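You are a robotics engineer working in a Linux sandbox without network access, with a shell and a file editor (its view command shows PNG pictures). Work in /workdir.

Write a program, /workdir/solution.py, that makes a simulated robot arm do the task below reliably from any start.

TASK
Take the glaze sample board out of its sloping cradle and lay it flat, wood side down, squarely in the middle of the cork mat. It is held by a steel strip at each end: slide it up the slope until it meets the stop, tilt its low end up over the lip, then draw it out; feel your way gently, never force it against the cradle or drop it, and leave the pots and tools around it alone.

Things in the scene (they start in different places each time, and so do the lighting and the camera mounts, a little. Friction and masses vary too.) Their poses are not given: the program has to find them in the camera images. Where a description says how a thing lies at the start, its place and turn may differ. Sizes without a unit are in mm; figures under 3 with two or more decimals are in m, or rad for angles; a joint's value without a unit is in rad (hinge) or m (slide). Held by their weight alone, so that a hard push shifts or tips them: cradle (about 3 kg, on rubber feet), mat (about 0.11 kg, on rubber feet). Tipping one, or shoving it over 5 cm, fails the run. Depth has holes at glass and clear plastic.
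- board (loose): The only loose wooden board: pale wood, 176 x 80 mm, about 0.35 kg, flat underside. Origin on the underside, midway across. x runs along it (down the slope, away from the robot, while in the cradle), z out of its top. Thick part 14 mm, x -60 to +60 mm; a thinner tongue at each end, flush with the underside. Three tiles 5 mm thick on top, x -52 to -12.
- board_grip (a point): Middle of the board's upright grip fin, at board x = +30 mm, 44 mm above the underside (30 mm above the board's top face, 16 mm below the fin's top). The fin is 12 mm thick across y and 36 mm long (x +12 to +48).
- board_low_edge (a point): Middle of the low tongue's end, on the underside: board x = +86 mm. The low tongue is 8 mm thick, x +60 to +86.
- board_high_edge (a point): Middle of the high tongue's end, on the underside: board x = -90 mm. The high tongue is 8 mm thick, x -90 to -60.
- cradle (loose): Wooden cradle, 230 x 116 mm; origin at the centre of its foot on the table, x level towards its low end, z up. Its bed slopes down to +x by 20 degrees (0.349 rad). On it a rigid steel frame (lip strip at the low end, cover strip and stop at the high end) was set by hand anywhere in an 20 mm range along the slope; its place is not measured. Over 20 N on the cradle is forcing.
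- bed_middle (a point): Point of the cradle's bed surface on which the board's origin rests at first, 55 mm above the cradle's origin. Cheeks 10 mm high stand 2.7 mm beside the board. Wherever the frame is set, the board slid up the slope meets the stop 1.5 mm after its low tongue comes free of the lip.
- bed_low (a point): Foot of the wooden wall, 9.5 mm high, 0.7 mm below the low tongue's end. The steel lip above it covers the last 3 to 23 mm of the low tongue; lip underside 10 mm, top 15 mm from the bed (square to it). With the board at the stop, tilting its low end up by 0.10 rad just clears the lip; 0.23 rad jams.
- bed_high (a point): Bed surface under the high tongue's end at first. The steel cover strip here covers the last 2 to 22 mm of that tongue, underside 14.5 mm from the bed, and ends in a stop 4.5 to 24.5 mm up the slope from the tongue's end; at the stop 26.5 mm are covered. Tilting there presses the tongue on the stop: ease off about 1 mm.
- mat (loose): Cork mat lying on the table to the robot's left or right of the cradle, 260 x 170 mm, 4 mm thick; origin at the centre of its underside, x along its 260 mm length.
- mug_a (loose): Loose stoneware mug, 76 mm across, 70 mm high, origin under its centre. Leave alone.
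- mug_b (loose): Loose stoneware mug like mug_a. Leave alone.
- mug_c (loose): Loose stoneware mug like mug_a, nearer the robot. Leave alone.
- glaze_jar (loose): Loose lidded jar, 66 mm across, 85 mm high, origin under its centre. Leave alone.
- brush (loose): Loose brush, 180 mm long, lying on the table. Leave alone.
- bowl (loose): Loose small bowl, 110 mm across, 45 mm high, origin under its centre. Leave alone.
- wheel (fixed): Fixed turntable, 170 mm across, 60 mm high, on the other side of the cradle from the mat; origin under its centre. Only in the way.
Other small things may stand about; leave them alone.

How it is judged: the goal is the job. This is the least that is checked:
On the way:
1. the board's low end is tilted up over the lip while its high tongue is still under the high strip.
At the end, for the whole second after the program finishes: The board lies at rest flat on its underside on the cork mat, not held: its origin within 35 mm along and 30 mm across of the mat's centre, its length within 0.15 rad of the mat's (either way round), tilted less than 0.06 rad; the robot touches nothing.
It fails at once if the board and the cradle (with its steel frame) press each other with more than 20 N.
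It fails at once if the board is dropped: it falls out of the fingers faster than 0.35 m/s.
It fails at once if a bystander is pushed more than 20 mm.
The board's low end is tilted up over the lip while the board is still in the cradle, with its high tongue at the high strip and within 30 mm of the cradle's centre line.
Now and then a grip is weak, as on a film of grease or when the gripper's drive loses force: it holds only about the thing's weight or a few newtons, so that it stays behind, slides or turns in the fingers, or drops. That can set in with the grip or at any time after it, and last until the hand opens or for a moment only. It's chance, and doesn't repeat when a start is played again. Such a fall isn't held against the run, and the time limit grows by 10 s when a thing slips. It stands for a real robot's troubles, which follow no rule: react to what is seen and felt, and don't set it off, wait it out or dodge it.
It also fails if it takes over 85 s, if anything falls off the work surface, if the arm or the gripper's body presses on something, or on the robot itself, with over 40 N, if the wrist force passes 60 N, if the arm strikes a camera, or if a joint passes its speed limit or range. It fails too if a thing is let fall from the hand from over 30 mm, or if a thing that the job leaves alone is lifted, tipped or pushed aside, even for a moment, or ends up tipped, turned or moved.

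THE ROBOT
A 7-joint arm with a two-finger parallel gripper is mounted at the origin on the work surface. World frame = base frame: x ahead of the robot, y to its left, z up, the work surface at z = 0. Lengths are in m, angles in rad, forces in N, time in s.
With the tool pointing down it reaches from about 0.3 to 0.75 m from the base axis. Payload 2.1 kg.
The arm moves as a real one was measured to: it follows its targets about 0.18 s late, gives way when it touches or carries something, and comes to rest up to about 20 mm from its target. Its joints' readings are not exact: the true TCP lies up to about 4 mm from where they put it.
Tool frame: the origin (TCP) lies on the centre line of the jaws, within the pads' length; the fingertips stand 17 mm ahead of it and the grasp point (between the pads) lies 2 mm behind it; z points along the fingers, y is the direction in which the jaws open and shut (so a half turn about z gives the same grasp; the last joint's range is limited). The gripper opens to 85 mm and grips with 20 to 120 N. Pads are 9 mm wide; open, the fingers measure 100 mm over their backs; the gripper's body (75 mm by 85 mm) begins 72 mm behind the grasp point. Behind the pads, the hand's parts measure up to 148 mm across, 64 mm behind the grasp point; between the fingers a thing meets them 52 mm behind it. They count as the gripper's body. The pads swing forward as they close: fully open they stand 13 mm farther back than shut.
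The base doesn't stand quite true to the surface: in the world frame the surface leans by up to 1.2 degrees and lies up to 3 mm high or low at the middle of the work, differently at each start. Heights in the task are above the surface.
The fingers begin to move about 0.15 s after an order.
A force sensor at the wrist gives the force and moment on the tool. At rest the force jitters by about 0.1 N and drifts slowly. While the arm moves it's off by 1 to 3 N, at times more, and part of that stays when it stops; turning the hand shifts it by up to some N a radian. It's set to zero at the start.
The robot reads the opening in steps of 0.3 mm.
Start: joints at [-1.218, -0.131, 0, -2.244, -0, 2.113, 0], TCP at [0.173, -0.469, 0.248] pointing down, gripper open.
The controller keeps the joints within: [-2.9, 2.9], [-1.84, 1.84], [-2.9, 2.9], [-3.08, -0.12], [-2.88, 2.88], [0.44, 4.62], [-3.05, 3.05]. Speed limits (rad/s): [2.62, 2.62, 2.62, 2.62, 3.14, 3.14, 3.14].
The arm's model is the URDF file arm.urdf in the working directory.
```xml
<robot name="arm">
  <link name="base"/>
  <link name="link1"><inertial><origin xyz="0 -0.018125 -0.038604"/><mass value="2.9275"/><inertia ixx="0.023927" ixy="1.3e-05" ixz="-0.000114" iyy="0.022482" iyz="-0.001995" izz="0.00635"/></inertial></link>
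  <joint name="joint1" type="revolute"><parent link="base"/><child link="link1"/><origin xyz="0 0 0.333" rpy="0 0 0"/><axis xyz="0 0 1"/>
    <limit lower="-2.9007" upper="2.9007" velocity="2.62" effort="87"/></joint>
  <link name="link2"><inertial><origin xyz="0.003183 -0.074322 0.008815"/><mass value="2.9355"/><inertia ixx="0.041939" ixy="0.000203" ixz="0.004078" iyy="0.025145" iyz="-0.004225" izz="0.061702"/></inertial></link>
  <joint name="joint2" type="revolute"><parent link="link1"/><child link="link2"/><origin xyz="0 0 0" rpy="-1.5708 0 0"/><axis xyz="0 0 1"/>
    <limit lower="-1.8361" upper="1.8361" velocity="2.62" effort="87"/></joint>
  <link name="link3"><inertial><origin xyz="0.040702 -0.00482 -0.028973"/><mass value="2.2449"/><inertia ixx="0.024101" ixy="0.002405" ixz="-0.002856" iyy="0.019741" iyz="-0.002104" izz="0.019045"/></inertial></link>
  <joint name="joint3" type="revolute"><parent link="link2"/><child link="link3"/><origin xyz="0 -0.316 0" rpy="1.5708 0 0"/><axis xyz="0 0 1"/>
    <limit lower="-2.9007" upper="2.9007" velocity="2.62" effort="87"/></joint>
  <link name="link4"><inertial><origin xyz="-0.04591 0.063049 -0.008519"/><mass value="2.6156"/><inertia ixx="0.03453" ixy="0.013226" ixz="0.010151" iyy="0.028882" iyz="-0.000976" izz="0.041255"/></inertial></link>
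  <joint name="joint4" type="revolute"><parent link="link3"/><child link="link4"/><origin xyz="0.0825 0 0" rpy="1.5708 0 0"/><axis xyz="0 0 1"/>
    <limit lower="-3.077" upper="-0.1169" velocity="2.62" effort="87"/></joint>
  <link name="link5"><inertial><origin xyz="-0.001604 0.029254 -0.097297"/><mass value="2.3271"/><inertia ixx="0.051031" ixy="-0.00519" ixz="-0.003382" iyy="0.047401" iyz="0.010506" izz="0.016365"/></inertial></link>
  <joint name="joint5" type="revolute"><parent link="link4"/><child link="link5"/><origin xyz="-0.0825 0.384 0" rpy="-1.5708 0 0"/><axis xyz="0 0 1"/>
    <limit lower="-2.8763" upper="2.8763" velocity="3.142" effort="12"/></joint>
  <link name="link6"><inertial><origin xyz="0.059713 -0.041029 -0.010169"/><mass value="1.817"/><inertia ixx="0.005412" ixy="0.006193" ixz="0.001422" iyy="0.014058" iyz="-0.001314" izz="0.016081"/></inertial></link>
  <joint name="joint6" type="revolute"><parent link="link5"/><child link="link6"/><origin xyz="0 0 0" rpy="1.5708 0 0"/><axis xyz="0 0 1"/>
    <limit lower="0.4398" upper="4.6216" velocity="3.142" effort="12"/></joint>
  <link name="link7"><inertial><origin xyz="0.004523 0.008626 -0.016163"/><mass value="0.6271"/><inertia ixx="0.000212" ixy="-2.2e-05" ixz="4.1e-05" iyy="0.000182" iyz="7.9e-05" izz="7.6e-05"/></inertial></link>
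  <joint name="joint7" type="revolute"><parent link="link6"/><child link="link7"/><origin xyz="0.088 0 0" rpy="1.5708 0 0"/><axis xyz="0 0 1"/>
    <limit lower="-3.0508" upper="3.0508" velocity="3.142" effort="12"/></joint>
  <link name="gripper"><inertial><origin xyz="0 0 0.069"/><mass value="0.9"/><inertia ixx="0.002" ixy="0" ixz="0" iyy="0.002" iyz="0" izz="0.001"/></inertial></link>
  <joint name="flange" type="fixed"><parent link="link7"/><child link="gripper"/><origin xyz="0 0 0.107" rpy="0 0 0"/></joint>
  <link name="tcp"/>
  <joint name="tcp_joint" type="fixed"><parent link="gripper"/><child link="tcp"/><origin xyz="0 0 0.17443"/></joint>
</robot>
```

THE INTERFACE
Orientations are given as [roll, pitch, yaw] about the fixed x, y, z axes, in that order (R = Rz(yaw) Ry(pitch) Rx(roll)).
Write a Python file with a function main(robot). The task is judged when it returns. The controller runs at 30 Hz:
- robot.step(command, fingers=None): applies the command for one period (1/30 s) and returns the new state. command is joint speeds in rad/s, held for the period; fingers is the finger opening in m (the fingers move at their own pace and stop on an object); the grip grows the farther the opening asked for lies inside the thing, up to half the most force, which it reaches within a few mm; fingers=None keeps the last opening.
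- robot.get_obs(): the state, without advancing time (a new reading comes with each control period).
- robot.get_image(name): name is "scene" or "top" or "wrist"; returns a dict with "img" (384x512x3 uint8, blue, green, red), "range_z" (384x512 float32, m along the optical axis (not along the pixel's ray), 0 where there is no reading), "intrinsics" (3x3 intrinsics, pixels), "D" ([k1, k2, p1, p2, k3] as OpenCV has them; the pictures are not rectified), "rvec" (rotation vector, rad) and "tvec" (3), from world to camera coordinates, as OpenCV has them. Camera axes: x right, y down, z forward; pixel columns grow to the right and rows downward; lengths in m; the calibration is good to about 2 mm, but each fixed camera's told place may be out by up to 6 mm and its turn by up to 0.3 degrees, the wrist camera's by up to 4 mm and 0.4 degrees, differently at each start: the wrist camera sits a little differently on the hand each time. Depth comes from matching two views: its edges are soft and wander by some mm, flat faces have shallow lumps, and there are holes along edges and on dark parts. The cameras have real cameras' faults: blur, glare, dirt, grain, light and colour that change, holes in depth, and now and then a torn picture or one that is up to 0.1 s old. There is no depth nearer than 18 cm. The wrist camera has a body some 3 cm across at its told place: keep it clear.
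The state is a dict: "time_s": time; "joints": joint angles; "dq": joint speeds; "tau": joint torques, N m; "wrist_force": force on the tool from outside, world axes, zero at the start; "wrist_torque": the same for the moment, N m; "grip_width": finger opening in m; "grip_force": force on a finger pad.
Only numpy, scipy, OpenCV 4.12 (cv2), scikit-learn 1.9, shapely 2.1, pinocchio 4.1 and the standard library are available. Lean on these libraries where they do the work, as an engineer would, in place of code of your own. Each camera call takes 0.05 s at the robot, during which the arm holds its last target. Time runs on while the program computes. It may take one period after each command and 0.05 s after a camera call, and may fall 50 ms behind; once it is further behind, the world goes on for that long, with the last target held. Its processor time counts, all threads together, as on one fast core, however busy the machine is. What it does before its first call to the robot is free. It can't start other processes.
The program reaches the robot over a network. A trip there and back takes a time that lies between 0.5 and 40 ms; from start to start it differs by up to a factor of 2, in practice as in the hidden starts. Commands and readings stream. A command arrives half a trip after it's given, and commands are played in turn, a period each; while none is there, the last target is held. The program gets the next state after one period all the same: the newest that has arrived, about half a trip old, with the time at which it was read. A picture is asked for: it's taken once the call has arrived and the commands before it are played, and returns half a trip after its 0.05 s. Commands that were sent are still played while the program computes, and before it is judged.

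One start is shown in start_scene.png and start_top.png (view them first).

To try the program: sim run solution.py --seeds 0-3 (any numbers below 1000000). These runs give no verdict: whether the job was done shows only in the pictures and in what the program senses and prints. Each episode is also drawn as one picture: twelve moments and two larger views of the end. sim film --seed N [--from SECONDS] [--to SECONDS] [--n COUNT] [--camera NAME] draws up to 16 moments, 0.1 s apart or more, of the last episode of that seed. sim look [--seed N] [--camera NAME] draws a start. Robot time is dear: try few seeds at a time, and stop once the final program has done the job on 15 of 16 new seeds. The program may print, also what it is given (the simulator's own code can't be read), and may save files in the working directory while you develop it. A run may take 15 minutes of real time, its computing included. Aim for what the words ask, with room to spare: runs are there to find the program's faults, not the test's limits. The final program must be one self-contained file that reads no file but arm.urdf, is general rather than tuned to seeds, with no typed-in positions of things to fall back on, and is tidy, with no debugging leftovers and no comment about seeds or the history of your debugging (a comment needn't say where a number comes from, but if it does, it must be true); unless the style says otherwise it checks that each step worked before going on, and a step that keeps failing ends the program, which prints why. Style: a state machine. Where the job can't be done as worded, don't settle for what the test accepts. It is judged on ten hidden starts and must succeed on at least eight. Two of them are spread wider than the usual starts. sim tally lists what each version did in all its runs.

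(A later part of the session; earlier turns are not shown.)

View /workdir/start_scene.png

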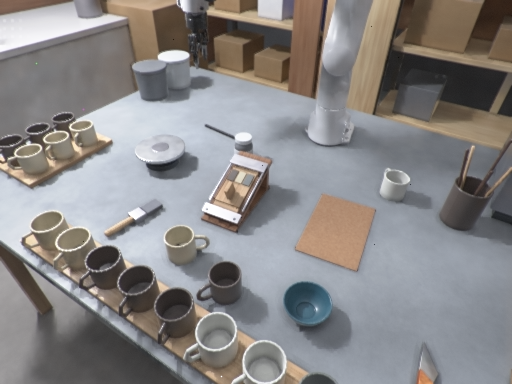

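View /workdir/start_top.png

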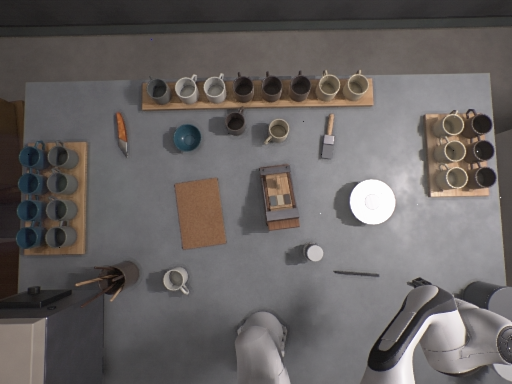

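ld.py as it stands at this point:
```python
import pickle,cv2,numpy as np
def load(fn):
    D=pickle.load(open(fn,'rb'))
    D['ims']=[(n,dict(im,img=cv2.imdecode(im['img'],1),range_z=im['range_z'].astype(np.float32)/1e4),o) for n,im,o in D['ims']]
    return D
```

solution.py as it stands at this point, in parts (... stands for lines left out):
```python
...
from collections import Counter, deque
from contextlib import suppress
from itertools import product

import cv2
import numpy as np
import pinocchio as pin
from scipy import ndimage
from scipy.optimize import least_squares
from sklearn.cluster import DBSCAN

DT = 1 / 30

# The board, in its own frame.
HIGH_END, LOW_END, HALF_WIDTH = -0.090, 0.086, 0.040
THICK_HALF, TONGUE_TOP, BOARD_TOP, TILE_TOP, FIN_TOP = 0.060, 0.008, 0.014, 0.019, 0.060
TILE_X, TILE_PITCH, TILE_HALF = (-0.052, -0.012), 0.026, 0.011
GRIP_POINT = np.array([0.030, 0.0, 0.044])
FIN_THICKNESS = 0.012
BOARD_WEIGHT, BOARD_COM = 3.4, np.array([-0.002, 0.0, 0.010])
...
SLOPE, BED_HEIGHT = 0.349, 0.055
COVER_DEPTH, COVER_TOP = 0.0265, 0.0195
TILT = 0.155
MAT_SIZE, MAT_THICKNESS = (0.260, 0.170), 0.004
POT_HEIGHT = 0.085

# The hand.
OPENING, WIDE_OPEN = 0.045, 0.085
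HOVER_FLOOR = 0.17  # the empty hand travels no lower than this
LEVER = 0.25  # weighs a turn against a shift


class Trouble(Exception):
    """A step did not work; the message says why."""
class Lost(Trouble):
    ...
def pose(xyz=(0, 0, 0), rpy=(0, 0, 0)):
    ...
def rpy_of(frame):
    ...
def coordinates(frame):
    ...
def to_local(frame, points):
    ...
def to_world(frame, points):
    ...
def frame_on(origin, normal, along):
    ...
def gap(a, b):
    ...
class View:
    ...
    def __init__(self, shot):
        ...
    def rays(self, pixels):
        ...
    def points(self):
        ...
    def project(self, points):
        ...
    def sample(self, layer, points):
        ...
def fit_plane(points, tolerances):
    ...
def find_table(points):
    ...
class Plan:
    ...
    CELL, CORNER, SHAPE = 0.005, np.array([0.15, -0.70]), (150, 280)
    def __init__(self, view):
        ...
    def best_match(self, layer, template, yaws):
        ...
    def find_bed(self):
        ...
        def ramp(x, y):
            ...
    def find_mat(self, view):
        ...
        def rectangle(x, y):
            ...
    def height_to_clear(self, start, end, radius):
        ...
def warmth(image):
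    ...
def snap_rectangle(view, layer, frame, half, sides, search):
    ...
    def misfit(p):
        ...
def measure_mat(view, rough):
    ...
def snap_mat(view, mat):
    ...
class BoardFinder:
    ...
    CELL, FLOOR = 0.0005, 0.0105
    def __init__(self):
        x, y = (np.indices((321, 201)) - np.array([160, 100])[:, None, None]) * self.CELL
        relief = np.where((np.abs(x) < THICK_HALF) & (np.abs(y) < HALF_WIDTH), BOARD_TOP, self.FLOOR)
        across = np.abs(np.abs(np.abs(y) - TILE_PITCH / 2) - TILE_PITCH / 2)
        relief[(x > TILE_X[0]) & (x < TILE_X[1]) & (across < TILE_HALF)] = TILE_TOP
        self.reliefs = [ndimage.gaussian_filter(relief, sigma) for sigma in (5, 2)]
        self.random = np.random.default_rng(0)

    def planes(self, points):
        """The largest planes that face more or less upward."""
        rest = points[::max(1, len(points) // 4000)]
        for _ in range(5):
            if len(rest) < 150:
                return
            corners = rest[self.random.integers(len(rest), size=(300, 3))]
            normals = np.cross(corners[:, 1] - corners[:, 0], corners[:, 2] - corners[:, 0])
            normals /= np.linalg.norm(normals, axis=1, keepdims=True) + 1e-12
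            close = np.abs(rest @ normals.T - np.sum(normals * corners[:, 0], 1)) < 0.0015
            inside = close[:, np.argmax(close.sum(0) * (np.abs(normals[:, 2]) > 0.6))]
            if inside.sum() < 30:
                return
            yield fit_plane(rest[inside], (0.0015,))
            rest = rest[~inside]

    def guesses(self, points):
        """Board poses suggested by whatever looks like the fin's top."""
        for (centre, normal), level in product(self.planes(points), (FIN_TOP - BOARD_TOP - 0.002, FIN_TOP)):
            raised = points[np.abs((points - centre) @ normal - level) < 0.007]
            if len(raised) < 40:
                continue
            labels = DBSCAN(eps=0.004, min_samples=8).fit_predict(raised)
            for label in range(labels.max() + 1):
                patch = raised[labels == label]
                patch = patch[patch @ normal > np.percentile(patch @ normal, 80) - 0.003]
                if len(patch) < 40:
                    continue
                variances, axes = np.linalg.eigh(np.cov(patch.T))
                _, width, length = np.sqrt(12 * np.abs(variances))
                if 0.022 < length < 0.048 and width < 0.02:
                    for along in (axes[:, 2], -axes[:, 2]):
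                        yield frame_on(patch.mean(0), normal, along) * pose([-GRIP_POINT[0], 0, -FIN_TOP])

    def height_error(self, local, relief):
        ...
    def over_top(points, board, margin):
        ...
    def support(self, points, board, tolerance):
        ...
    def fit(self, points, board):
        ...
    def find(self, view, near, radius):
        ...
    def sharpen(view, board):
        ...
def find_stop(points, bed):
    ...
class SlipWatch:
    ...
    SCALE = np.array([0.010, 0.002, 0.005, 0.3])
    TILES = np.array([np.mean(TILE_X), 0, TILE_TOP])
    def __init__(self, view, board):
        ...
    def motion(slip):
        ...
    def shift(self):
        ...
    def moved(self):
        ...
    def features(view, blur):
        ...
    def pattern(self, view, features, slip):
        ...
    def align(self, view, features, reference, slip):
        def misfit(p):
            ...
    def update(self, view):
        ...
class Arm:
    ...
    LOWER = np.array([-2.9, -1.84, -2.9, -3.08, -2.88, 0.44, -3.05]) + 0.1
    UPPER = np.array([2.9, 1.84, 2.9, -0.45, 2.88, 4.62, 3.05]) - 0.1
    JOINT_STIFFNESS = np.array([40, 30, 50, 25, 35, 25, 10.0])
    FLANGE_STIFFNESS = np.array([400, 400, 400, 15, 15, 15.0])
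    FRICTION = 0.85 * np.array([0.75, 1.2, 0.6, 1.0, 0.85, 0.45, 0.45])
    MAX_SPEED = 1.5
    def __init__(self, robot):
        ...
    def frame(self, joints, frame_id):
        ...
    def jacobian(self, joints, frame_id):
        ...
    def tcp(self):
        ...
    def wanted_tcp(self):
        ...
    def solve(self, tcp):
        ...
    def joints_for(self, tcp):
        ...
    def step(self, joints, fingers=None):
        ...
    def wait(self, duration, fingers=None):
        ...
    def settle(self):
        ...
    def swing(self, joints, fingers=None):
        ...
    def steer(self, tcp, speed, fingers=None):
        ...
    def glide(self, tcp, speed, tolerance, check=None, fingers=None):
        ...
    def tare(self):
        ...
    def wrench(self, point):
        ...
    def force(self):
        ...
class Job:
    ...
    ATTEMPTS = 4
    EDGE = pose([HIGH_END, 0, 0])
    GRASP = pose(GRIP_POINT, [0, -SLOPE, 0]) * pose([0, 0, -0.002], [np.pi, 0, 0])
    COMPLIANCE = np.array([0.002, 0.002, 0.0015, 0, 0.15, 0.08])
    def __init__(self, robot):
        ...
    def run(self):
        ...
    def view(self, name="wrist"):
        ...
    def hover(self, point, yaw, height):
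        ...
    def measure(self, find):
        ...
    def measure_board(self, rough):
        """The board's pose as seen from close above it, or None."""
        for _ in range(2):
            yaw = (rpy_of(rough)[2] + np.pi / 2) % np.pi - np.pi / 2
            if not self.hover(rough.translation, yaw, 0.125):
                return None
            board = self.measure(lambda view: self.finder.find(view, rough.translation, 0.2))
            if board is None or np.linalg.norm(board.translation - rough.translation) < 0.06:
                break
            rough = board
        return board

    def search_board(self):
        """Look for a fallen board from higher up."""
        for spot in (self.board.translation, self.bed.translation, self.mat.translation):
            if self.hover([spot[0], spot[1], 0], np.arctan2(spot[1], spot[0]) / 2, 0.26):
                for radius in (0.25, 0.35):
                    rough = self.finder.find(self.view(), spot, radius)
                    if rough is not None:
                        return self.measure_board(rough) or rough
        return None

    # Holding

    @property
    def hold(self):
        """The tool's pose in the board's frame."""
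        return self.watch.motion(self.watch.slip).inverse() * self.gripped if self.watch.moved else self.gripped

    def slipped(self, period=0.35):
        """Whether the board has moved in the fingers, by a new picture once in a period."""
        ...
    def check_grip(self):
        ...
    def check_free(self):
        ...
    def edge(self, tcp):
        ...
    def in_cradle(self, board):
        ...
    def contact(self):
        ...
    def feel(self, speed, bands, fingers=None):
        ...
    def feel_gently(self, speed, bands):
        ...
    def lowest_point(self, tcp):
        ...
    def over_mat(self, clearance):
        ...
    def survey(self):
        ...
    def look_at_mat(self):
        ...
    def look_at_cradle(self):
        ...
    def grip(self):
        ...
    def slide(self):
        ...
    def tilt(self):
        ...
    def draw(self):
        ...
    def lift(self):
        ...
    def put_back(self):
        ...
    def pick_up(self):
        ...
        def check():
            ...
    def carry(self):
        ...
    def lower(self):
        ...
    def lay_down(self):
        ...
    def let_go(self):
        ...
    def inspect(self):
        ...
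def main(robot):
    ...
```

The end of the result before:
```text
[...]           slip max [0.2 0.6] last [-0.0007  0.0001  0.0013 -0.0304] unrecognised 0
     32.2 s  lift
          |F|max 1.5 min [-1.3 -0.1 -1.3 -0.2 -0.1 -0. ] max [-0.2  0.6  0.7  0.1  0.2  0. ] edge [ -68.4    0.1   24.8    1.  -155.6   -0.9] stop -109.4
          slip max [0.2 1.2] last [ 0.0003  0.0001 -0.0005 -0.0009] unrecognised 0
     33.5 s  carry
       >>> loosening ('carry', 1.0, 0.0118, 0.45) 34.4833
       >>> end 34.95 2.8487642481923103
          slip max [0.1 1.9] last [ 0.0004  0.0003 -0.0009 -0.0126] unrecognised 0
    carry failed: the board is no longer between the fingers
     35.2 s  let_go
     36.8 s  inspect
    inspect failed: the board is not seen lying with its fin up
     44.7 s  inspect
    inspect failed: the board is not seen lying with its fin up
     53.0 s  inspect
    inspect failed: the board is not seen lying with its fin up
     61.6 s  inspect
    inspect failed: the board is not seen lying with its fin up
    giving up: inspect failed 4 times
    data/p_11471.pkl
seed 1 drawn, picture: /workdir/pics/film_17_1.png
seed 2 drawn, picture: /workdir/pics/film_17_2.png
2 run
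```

```bash
cd /workdir; sim film --seed 1 --from 22 --to 32 --n 12; sim film --seed 2 --from 34.4 --to 36 --n 12
```

View /workdir/pics/film_17_2.png

View /workdir/pics/part_7_2.png

View /workdir/pics/part_6_1.png

```text
picture: /workdir/pics/part_6_1.png
picture: /workdir/pics/part_7_2.png
```

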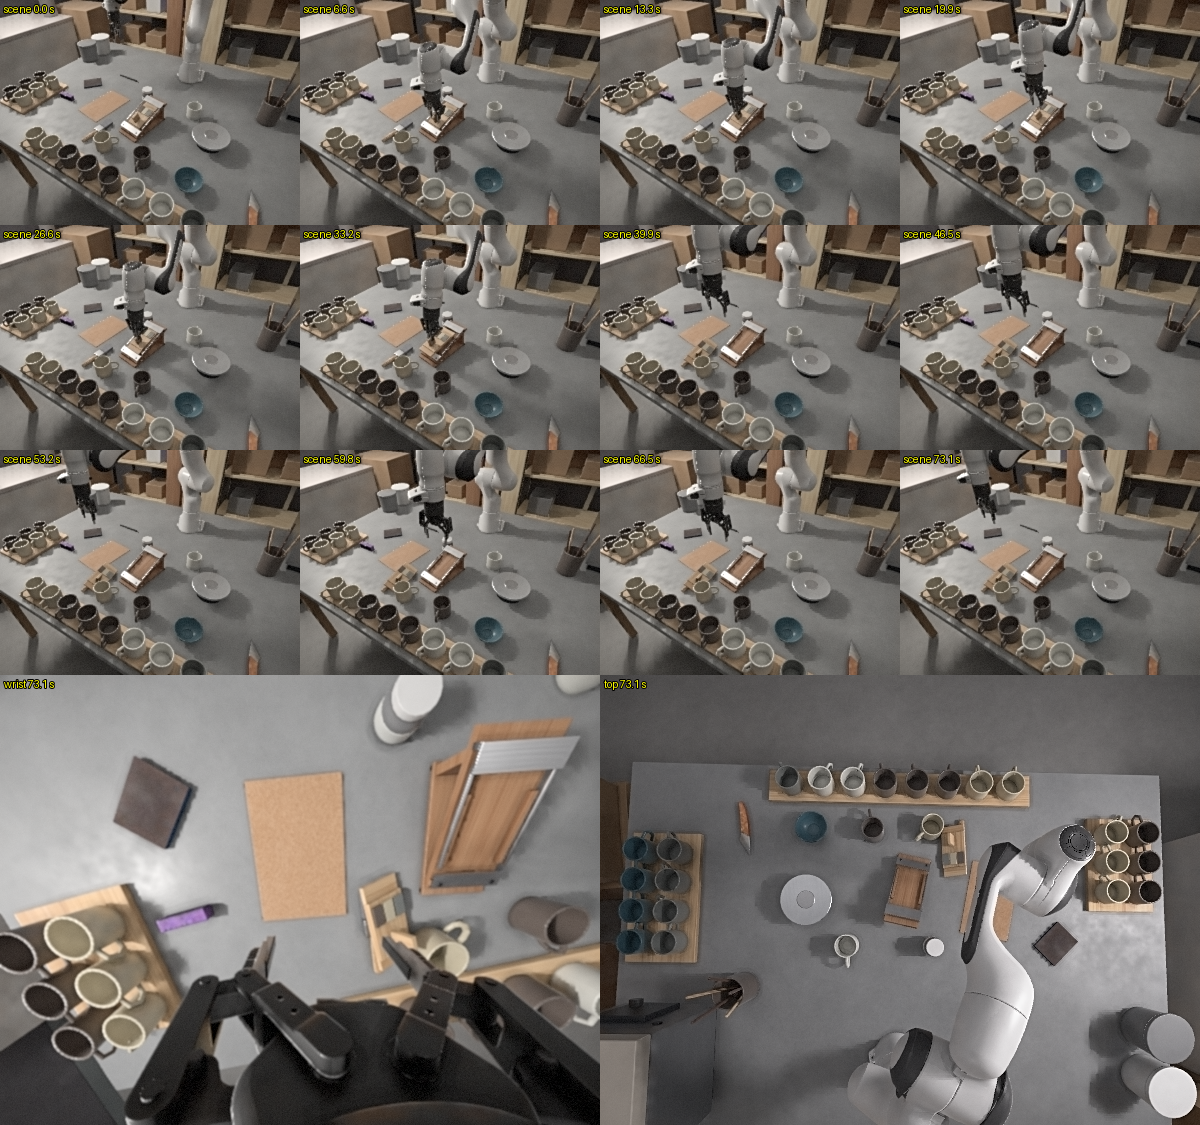

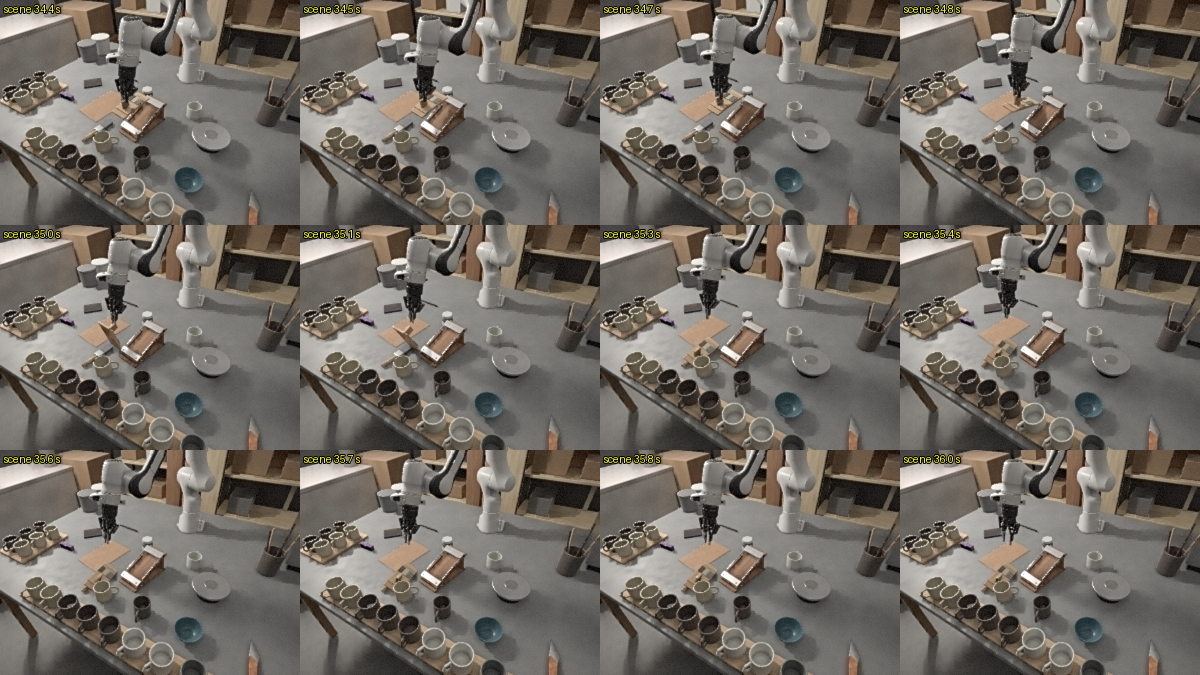

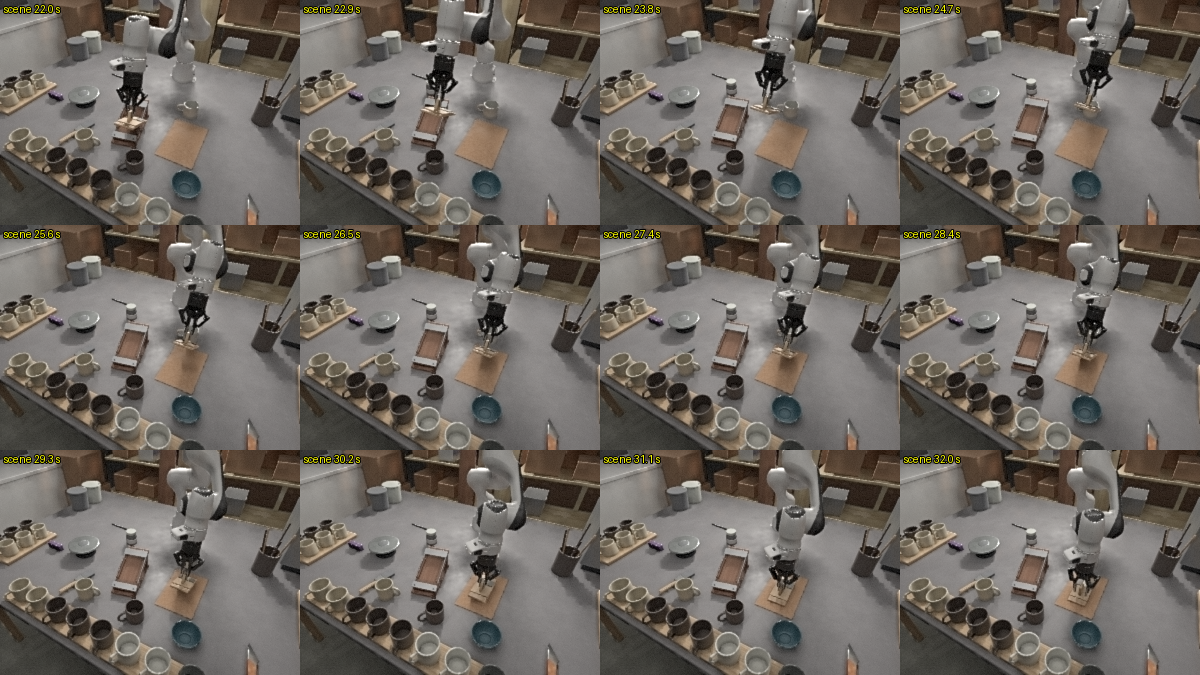

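```bash
cd /workdir; cat > t8.py <<'E'
from solution import *
from ld import load
import time
np.set_printoptions(precision=3,suppress=True,linewidth=200)
D=load('data/p_11471.pkl');F=BoardFinder();T=[];last=0
for n,im,o in D['ims']:
    if 36.8<o['time_s']<50 and o['time_s']!=last:
        last=o['time_s'];v=View(im);p=v.points()
        for r in (.13,.25):
            q=p[np.linalg.norm(p[:,:2]-[.68,-.19],axis=1)<r];t=time.process_time()
            G=[(round(F.support(q,g,.009),2),g) for g in F.guesses(q)];G.sort(key=lambda a:-a[0])
            print(round(last,1),r,len(G),[(s,coordinates(g),round(F.support(q,F.fit(q,g),.0022),2)) for s,g in G[:1]],round(time.process_time()-t,2))
        P=np.zeros((384,512));P[v.depth>0]=p[:,2];x=cv2.applyColorMap(np.clip(P/.1*255,0,255).astype(np.uint8),cv2.COLORMAP_TURBO);x[v.depth==0]=0
        T.append(cv2.vconcat([v.image,x]))
cv2.imwrite('z.png',cv2.hconcat(T[:4]))
E
OMP_NUM_THREADS=1 python3 t8.py
```

View /workdir/z.png

```text
38.6 0.13 16 [(np.float64(0.95), array([ 0.707, -0.197,  0.02 , -0.442, -0.059, -0.001]), np.float64(0.87))] 0.07
38.6 0.25 4 [(np.float64(0.0), array([ 0.853, -0.15 , -0.05 , -0.338,  0.03 , -1.752]), np.float64(0.0))] 0.09
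40.7 0.13 18 [(np.float64(0.44), array([ 0.634, -0.115, -0.014, -0.008,  0.022,  1.325]), np.float64(0.36))] 0.09
40.7 0.25 26 [(np.float64(0.43), array([ 0.629, -0.107, -0.007, -0.009,  0.009,  2.57 ]), np.float64(0.12))] 0.18
42.4 0.13 8 [(np.float64(0.29), array([ 0.673, -0.081, -0.014,  0.406, -0.184, -2.559]), np.float64(0.01))] 0.07
42.4 0.25 6 [(np.float64(0.23), array([ 0.63 , -0.114, -0.014,  0.005, -0.018,  1.336]), np.float64(0.42))] 0.13
44.7 0.13 10 [(np.float64(0.37), array([ 0.671, -0.092, -0.02 ,  0.343, -0.247, -2.48 ]), np.float64(0.0))] 0.08
44.7 0.25 24 [(np.float64(0.48), array([ 0.55 , -0.093, -0.012,  0.005, -0.009, -0.072]), np.float64(0.29))] 0.22
46.9 0.13 20 [(np.float64(0.89), array([ 0.706, -0.2  ,  0.022, -0.472, -0.034,  0.05 ]), np.float64(0.87))] 0.08
46.9 0.25 22 [(np.float64(0.44), array([ 0.63 , -0.11 , -0.007, -0.007,  0.01 ,  2.536]), np.float64(0.13))] 0.19
49.0 0.13 14 [(np.float64(0.43), array([ 0.636, -0.115, -0.015, -0.012, -0.008,  1.369]), np.float64(0.41))] 0.12
49.0 0.25 10 [(np.float64(0.44), array([ 0.625, -0.109, -0.007, -0.005,  0.005,  2.507]), np.float64(0.14))] 0.2
```

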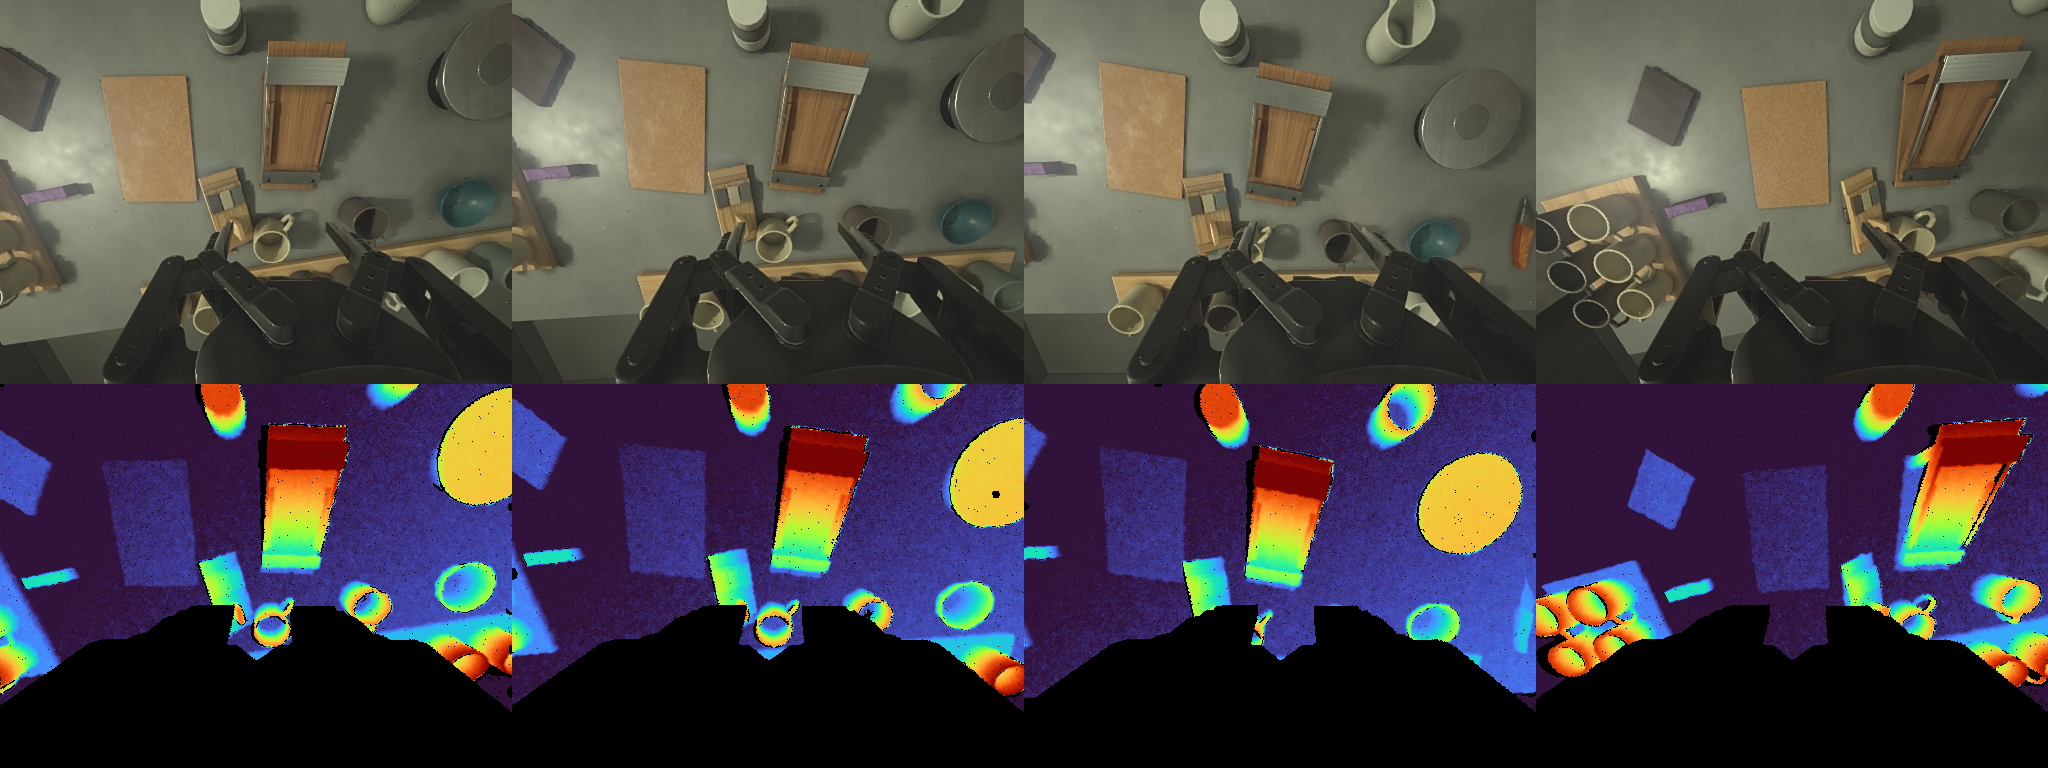

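```bash
cd /workdir; python3 - <<'E'
s=open('solution.py').read()
def rep(a,b):
    global s
    assert s.count(a)==1,(s.count(a),a);s=s.replace(a,b)
a=s.index('    def planes(');b=s.index('    def guesses(')
s=s[:a]+'''    def planes(self, points):
        """The largest planes that face more or less upward."""
        rest = points[::max(1, len(points) // 6000)]
        for _ in range(8):
            if len(rest) < 150:
                return
            patches = rest[KDTree(rest).query(self.random.choice(rest, 150), 50)[1]]
            centres = patches.mean(1)
            patches -= centres[:, None]
            normals = np.linalg.eigh(patches.transpose(0, 2, 1) @ patches)[1][..., 0]
            close = np.abs(rest @ normals.T - np.sum(normals * centres, 1)) < 0.002
            best = np.argmax(close.sum(0) * (np.abs(normals[:, 2]) > 0.6))
            if close[:, best].sum() < 30:
                return
            yield fit_plane(rest[close[:, best]], (0.002,))
            rest = rest[np.abs((rest - centres[best]) @ normals[best]) > 0.003]

'''+s[b:]
rep("from scipy.optimize import least_squares\n","from scipy.optimize import least_squares\nfrom scipy.spatial import KDTree\n")
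a=s.index('    def search_board(');b=s.index('    # Holding')
s=s[:a]+'''    def search_board(self):
        """Look for a fallen board from higher up; it tends to swing outward as it falls."""
        ahead = pose([0.12, 0, 0])
        for place in (self.board * ahead, self.mat * ahead, self.bed * ahead, self.board):
            spot = place.translation * [1, 1, 0]
            if self.hover(spot, np.arctan2(spot[1], spot[0]) / 2, 0.24):
                view = self.view()
                for offset in ((0, 0, 0), (0, 0.12, 0), (0, -0.12, 0), (-0.12, 0, 0), (0.12, 0, 0)):
                    rough = self.finder.find(view, spot + offset, 0.16)
                    if rough is not None:
                        return self.measure_board(rough) or rough
        return None

'''+s[b:]
rep("self.finder.find(view, rough.translation, 0.2))","self.finder.find(view, rough.translation, 0.17))")
rep("OPENING, WIDE_OPEN = 0.045, 0.085","OPENING, WIDE_OPEN = 0.036, 0.085")
open('solution.py','w').write(s)
E
OMP_NUM_THREADS=1 python3 t8.py; cat > t9.py <<'E'
from solution import *
from ld import load
import glob,time
np.set_printoptions(precision=4,suppress=True,linewidth=200)
F=BoardFinder()
for fn in glob.glob('data/p_*'):
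  D=load(fn);last=0
  for n,im,o in D['ims']:
    if n=='wrist' and o['grip_width']>.08 and o['time_s']!=last:
        last=o['time_s'];v=View(im);near=v.camera.translation+[.02,0,0];t=time.process_time();R=[F.find(v,near,.17) for i in range(4)]
        print(fn,round(last,1),sum(r is not None for r in R),R[0] and coordinates(R[0]),round((time.process_time()-t)/4,2))
E
OMP_NUM_THREADS=1 python3 t9.py
```

```text
38.6 0.13 22 [(np.float64(0.93), array([ 0.707, -0.198,  0.021, -0.462, -0.065,  0.003]), np.float64(0.87))] 0.13
38.6 0.25 20 [(np.float64(0.89), array([ 0.703, -0.198,  0.024, -0.481,  0.031, -0.017]), np.float64(0.87))] 0.19
40.7 0.13 16 [(np.float64(0.42), array([ 0.637, -0.115, -0.015, -0.013, -0.012,  1.391]), np.float64(0.33))] 0.12
40.7 0.25 38 [(np.float64(0.4), array([ 0.633, -0.12 , -0.014, -0.012, -0.013,  1.414]), np.float64(0.35))] 0.27
42.4 0.13 14 [(np.float64(0.43), array([ 0.602, -0.115, -0.014, -0.427,  0.114,  0.427]), np.float64(0.0))] 0.09
42.4 0.25 24 [(np.float64(0.19), array([ 0.641, -0.139, -0.004, -0.51 ,  0.116,  0.868]), np.float64(0.03))] 0.24
44.7 0.13 14 [(np.float64(0.42), array([ 0.646, -0.225, -0.009,  0.02 , -0.018,  0.078]), np.float64(0.1))] 0.15
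44.7 0.25 50 [(np.float64(0.47), array([ 0.54 , -0.087, -0.008,  0.007,  0.006, -0.168]), np.float64(0.0))] 0.36
46.9 0.13 14 [(np.float64(0.87), array([ 0.7  , -0.195,  0.024, -0.429,  0.084, -0.046]), np.float64(0.87))] 0.11
46.9 0.25 32 [(np.float64(0.88), array([ 0.7  , -0.197,  0.025, -0.469,  0.075, -0.055]), np.float64(0.87))] 0.24
49.0 0.13 10 [(np.float64(0.48), array([ 0.604, -0.115, -0.015, -0.404,  0.117,  0.489]), np.float64(0.18))] 0.11
49.0 0.25 20 [(np.float64(0.44), array([ 0.624, -0.108, -0.007, -0.004, -0.015,  2.49 ]), np.float64(0.12))] 0.25
data/p_21414.pkl 3.4 0 None 0.18
data/p_21414.pkl 5.5 4 [ 0.6    -0.0436  0.0554 -0.0082  0.358   0.2153] 0.17
data/p_21414.pkl 34.4 4 [ 0.5551  0.2098  0.004  -0.0074  0.0038  0.0137] 0.23
data/p_11471.pkl 2.3 0 None 0.04
data/p_11471.pkl 4.1 4 [ 0.5726 -0.0336  0.0568  0.0132  0.3392 -0.2115] 0.16
data/p_11471.pkl 19.0 4 [ 0.556  -0.0305  0.0628  0.0115  0.34   -0.2145] 0.24
data/p_11471.pkl 38.6 4 [ 0.7071 -0.1972  0.0227 -0.4403  0.0289  0.0392] 0.14
data/p_11471.pkl 40.7 0 None 0.17
data/p_11471.pkl 42.4 0 None 0.06
data/p_11471.pkl 44.7 0 None 0.07
data/p_11471.pkl 46.9 4 [ 0.7071 -0.1973  0.0227 -0.4379  0.032   0.0373] 0.17
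data/p_11471.pkl 49.0 0 None 0.18
data/p_11471.pkl 50.7 0 None 0.07
data/p_11471.pkl 53.0 0 None 0.06
data/p_11471.pkl 55.2 4 [ 0.7072 -0.1974  0.0228 -0.4482  0.0321  0.0368] 0.16
data/p_11471.pkl 57.6 0 None 0.18
data/p_11471.pkl 59.3 0 None 0.08
data/p_11471.pkl 61.6 0 None 0.07
data/p_11471.pkl 63.9 4 [ 0.7072 -0.1972  0.0227 -0.4307  0.0274  0.0376] 0.16
data/p_11471.pkl 66.2 0 None 0.17
data/p_11471.pkl 67.8 0 None 0.08
data/p_11471.pkl 70.5 0 None 0.06
data/p_00038.pkl 3.6 0 None 0.06
data/p_00038.pkl 5.5 4 [ 0.6401 -0.0099  0.0609 -0.002   0.3382  0.2062] 0.35
data/p_00038.pkl 28.0 4 [ 0.6735  0.2495  0.0347 -0.0023 -0.2552  0.1944] 0.1
data/p_00038.pkl 44.5 4 [ 0.5973  0.3335  0.0137  0.0007 -0.0144  0.1694] 0.11
```

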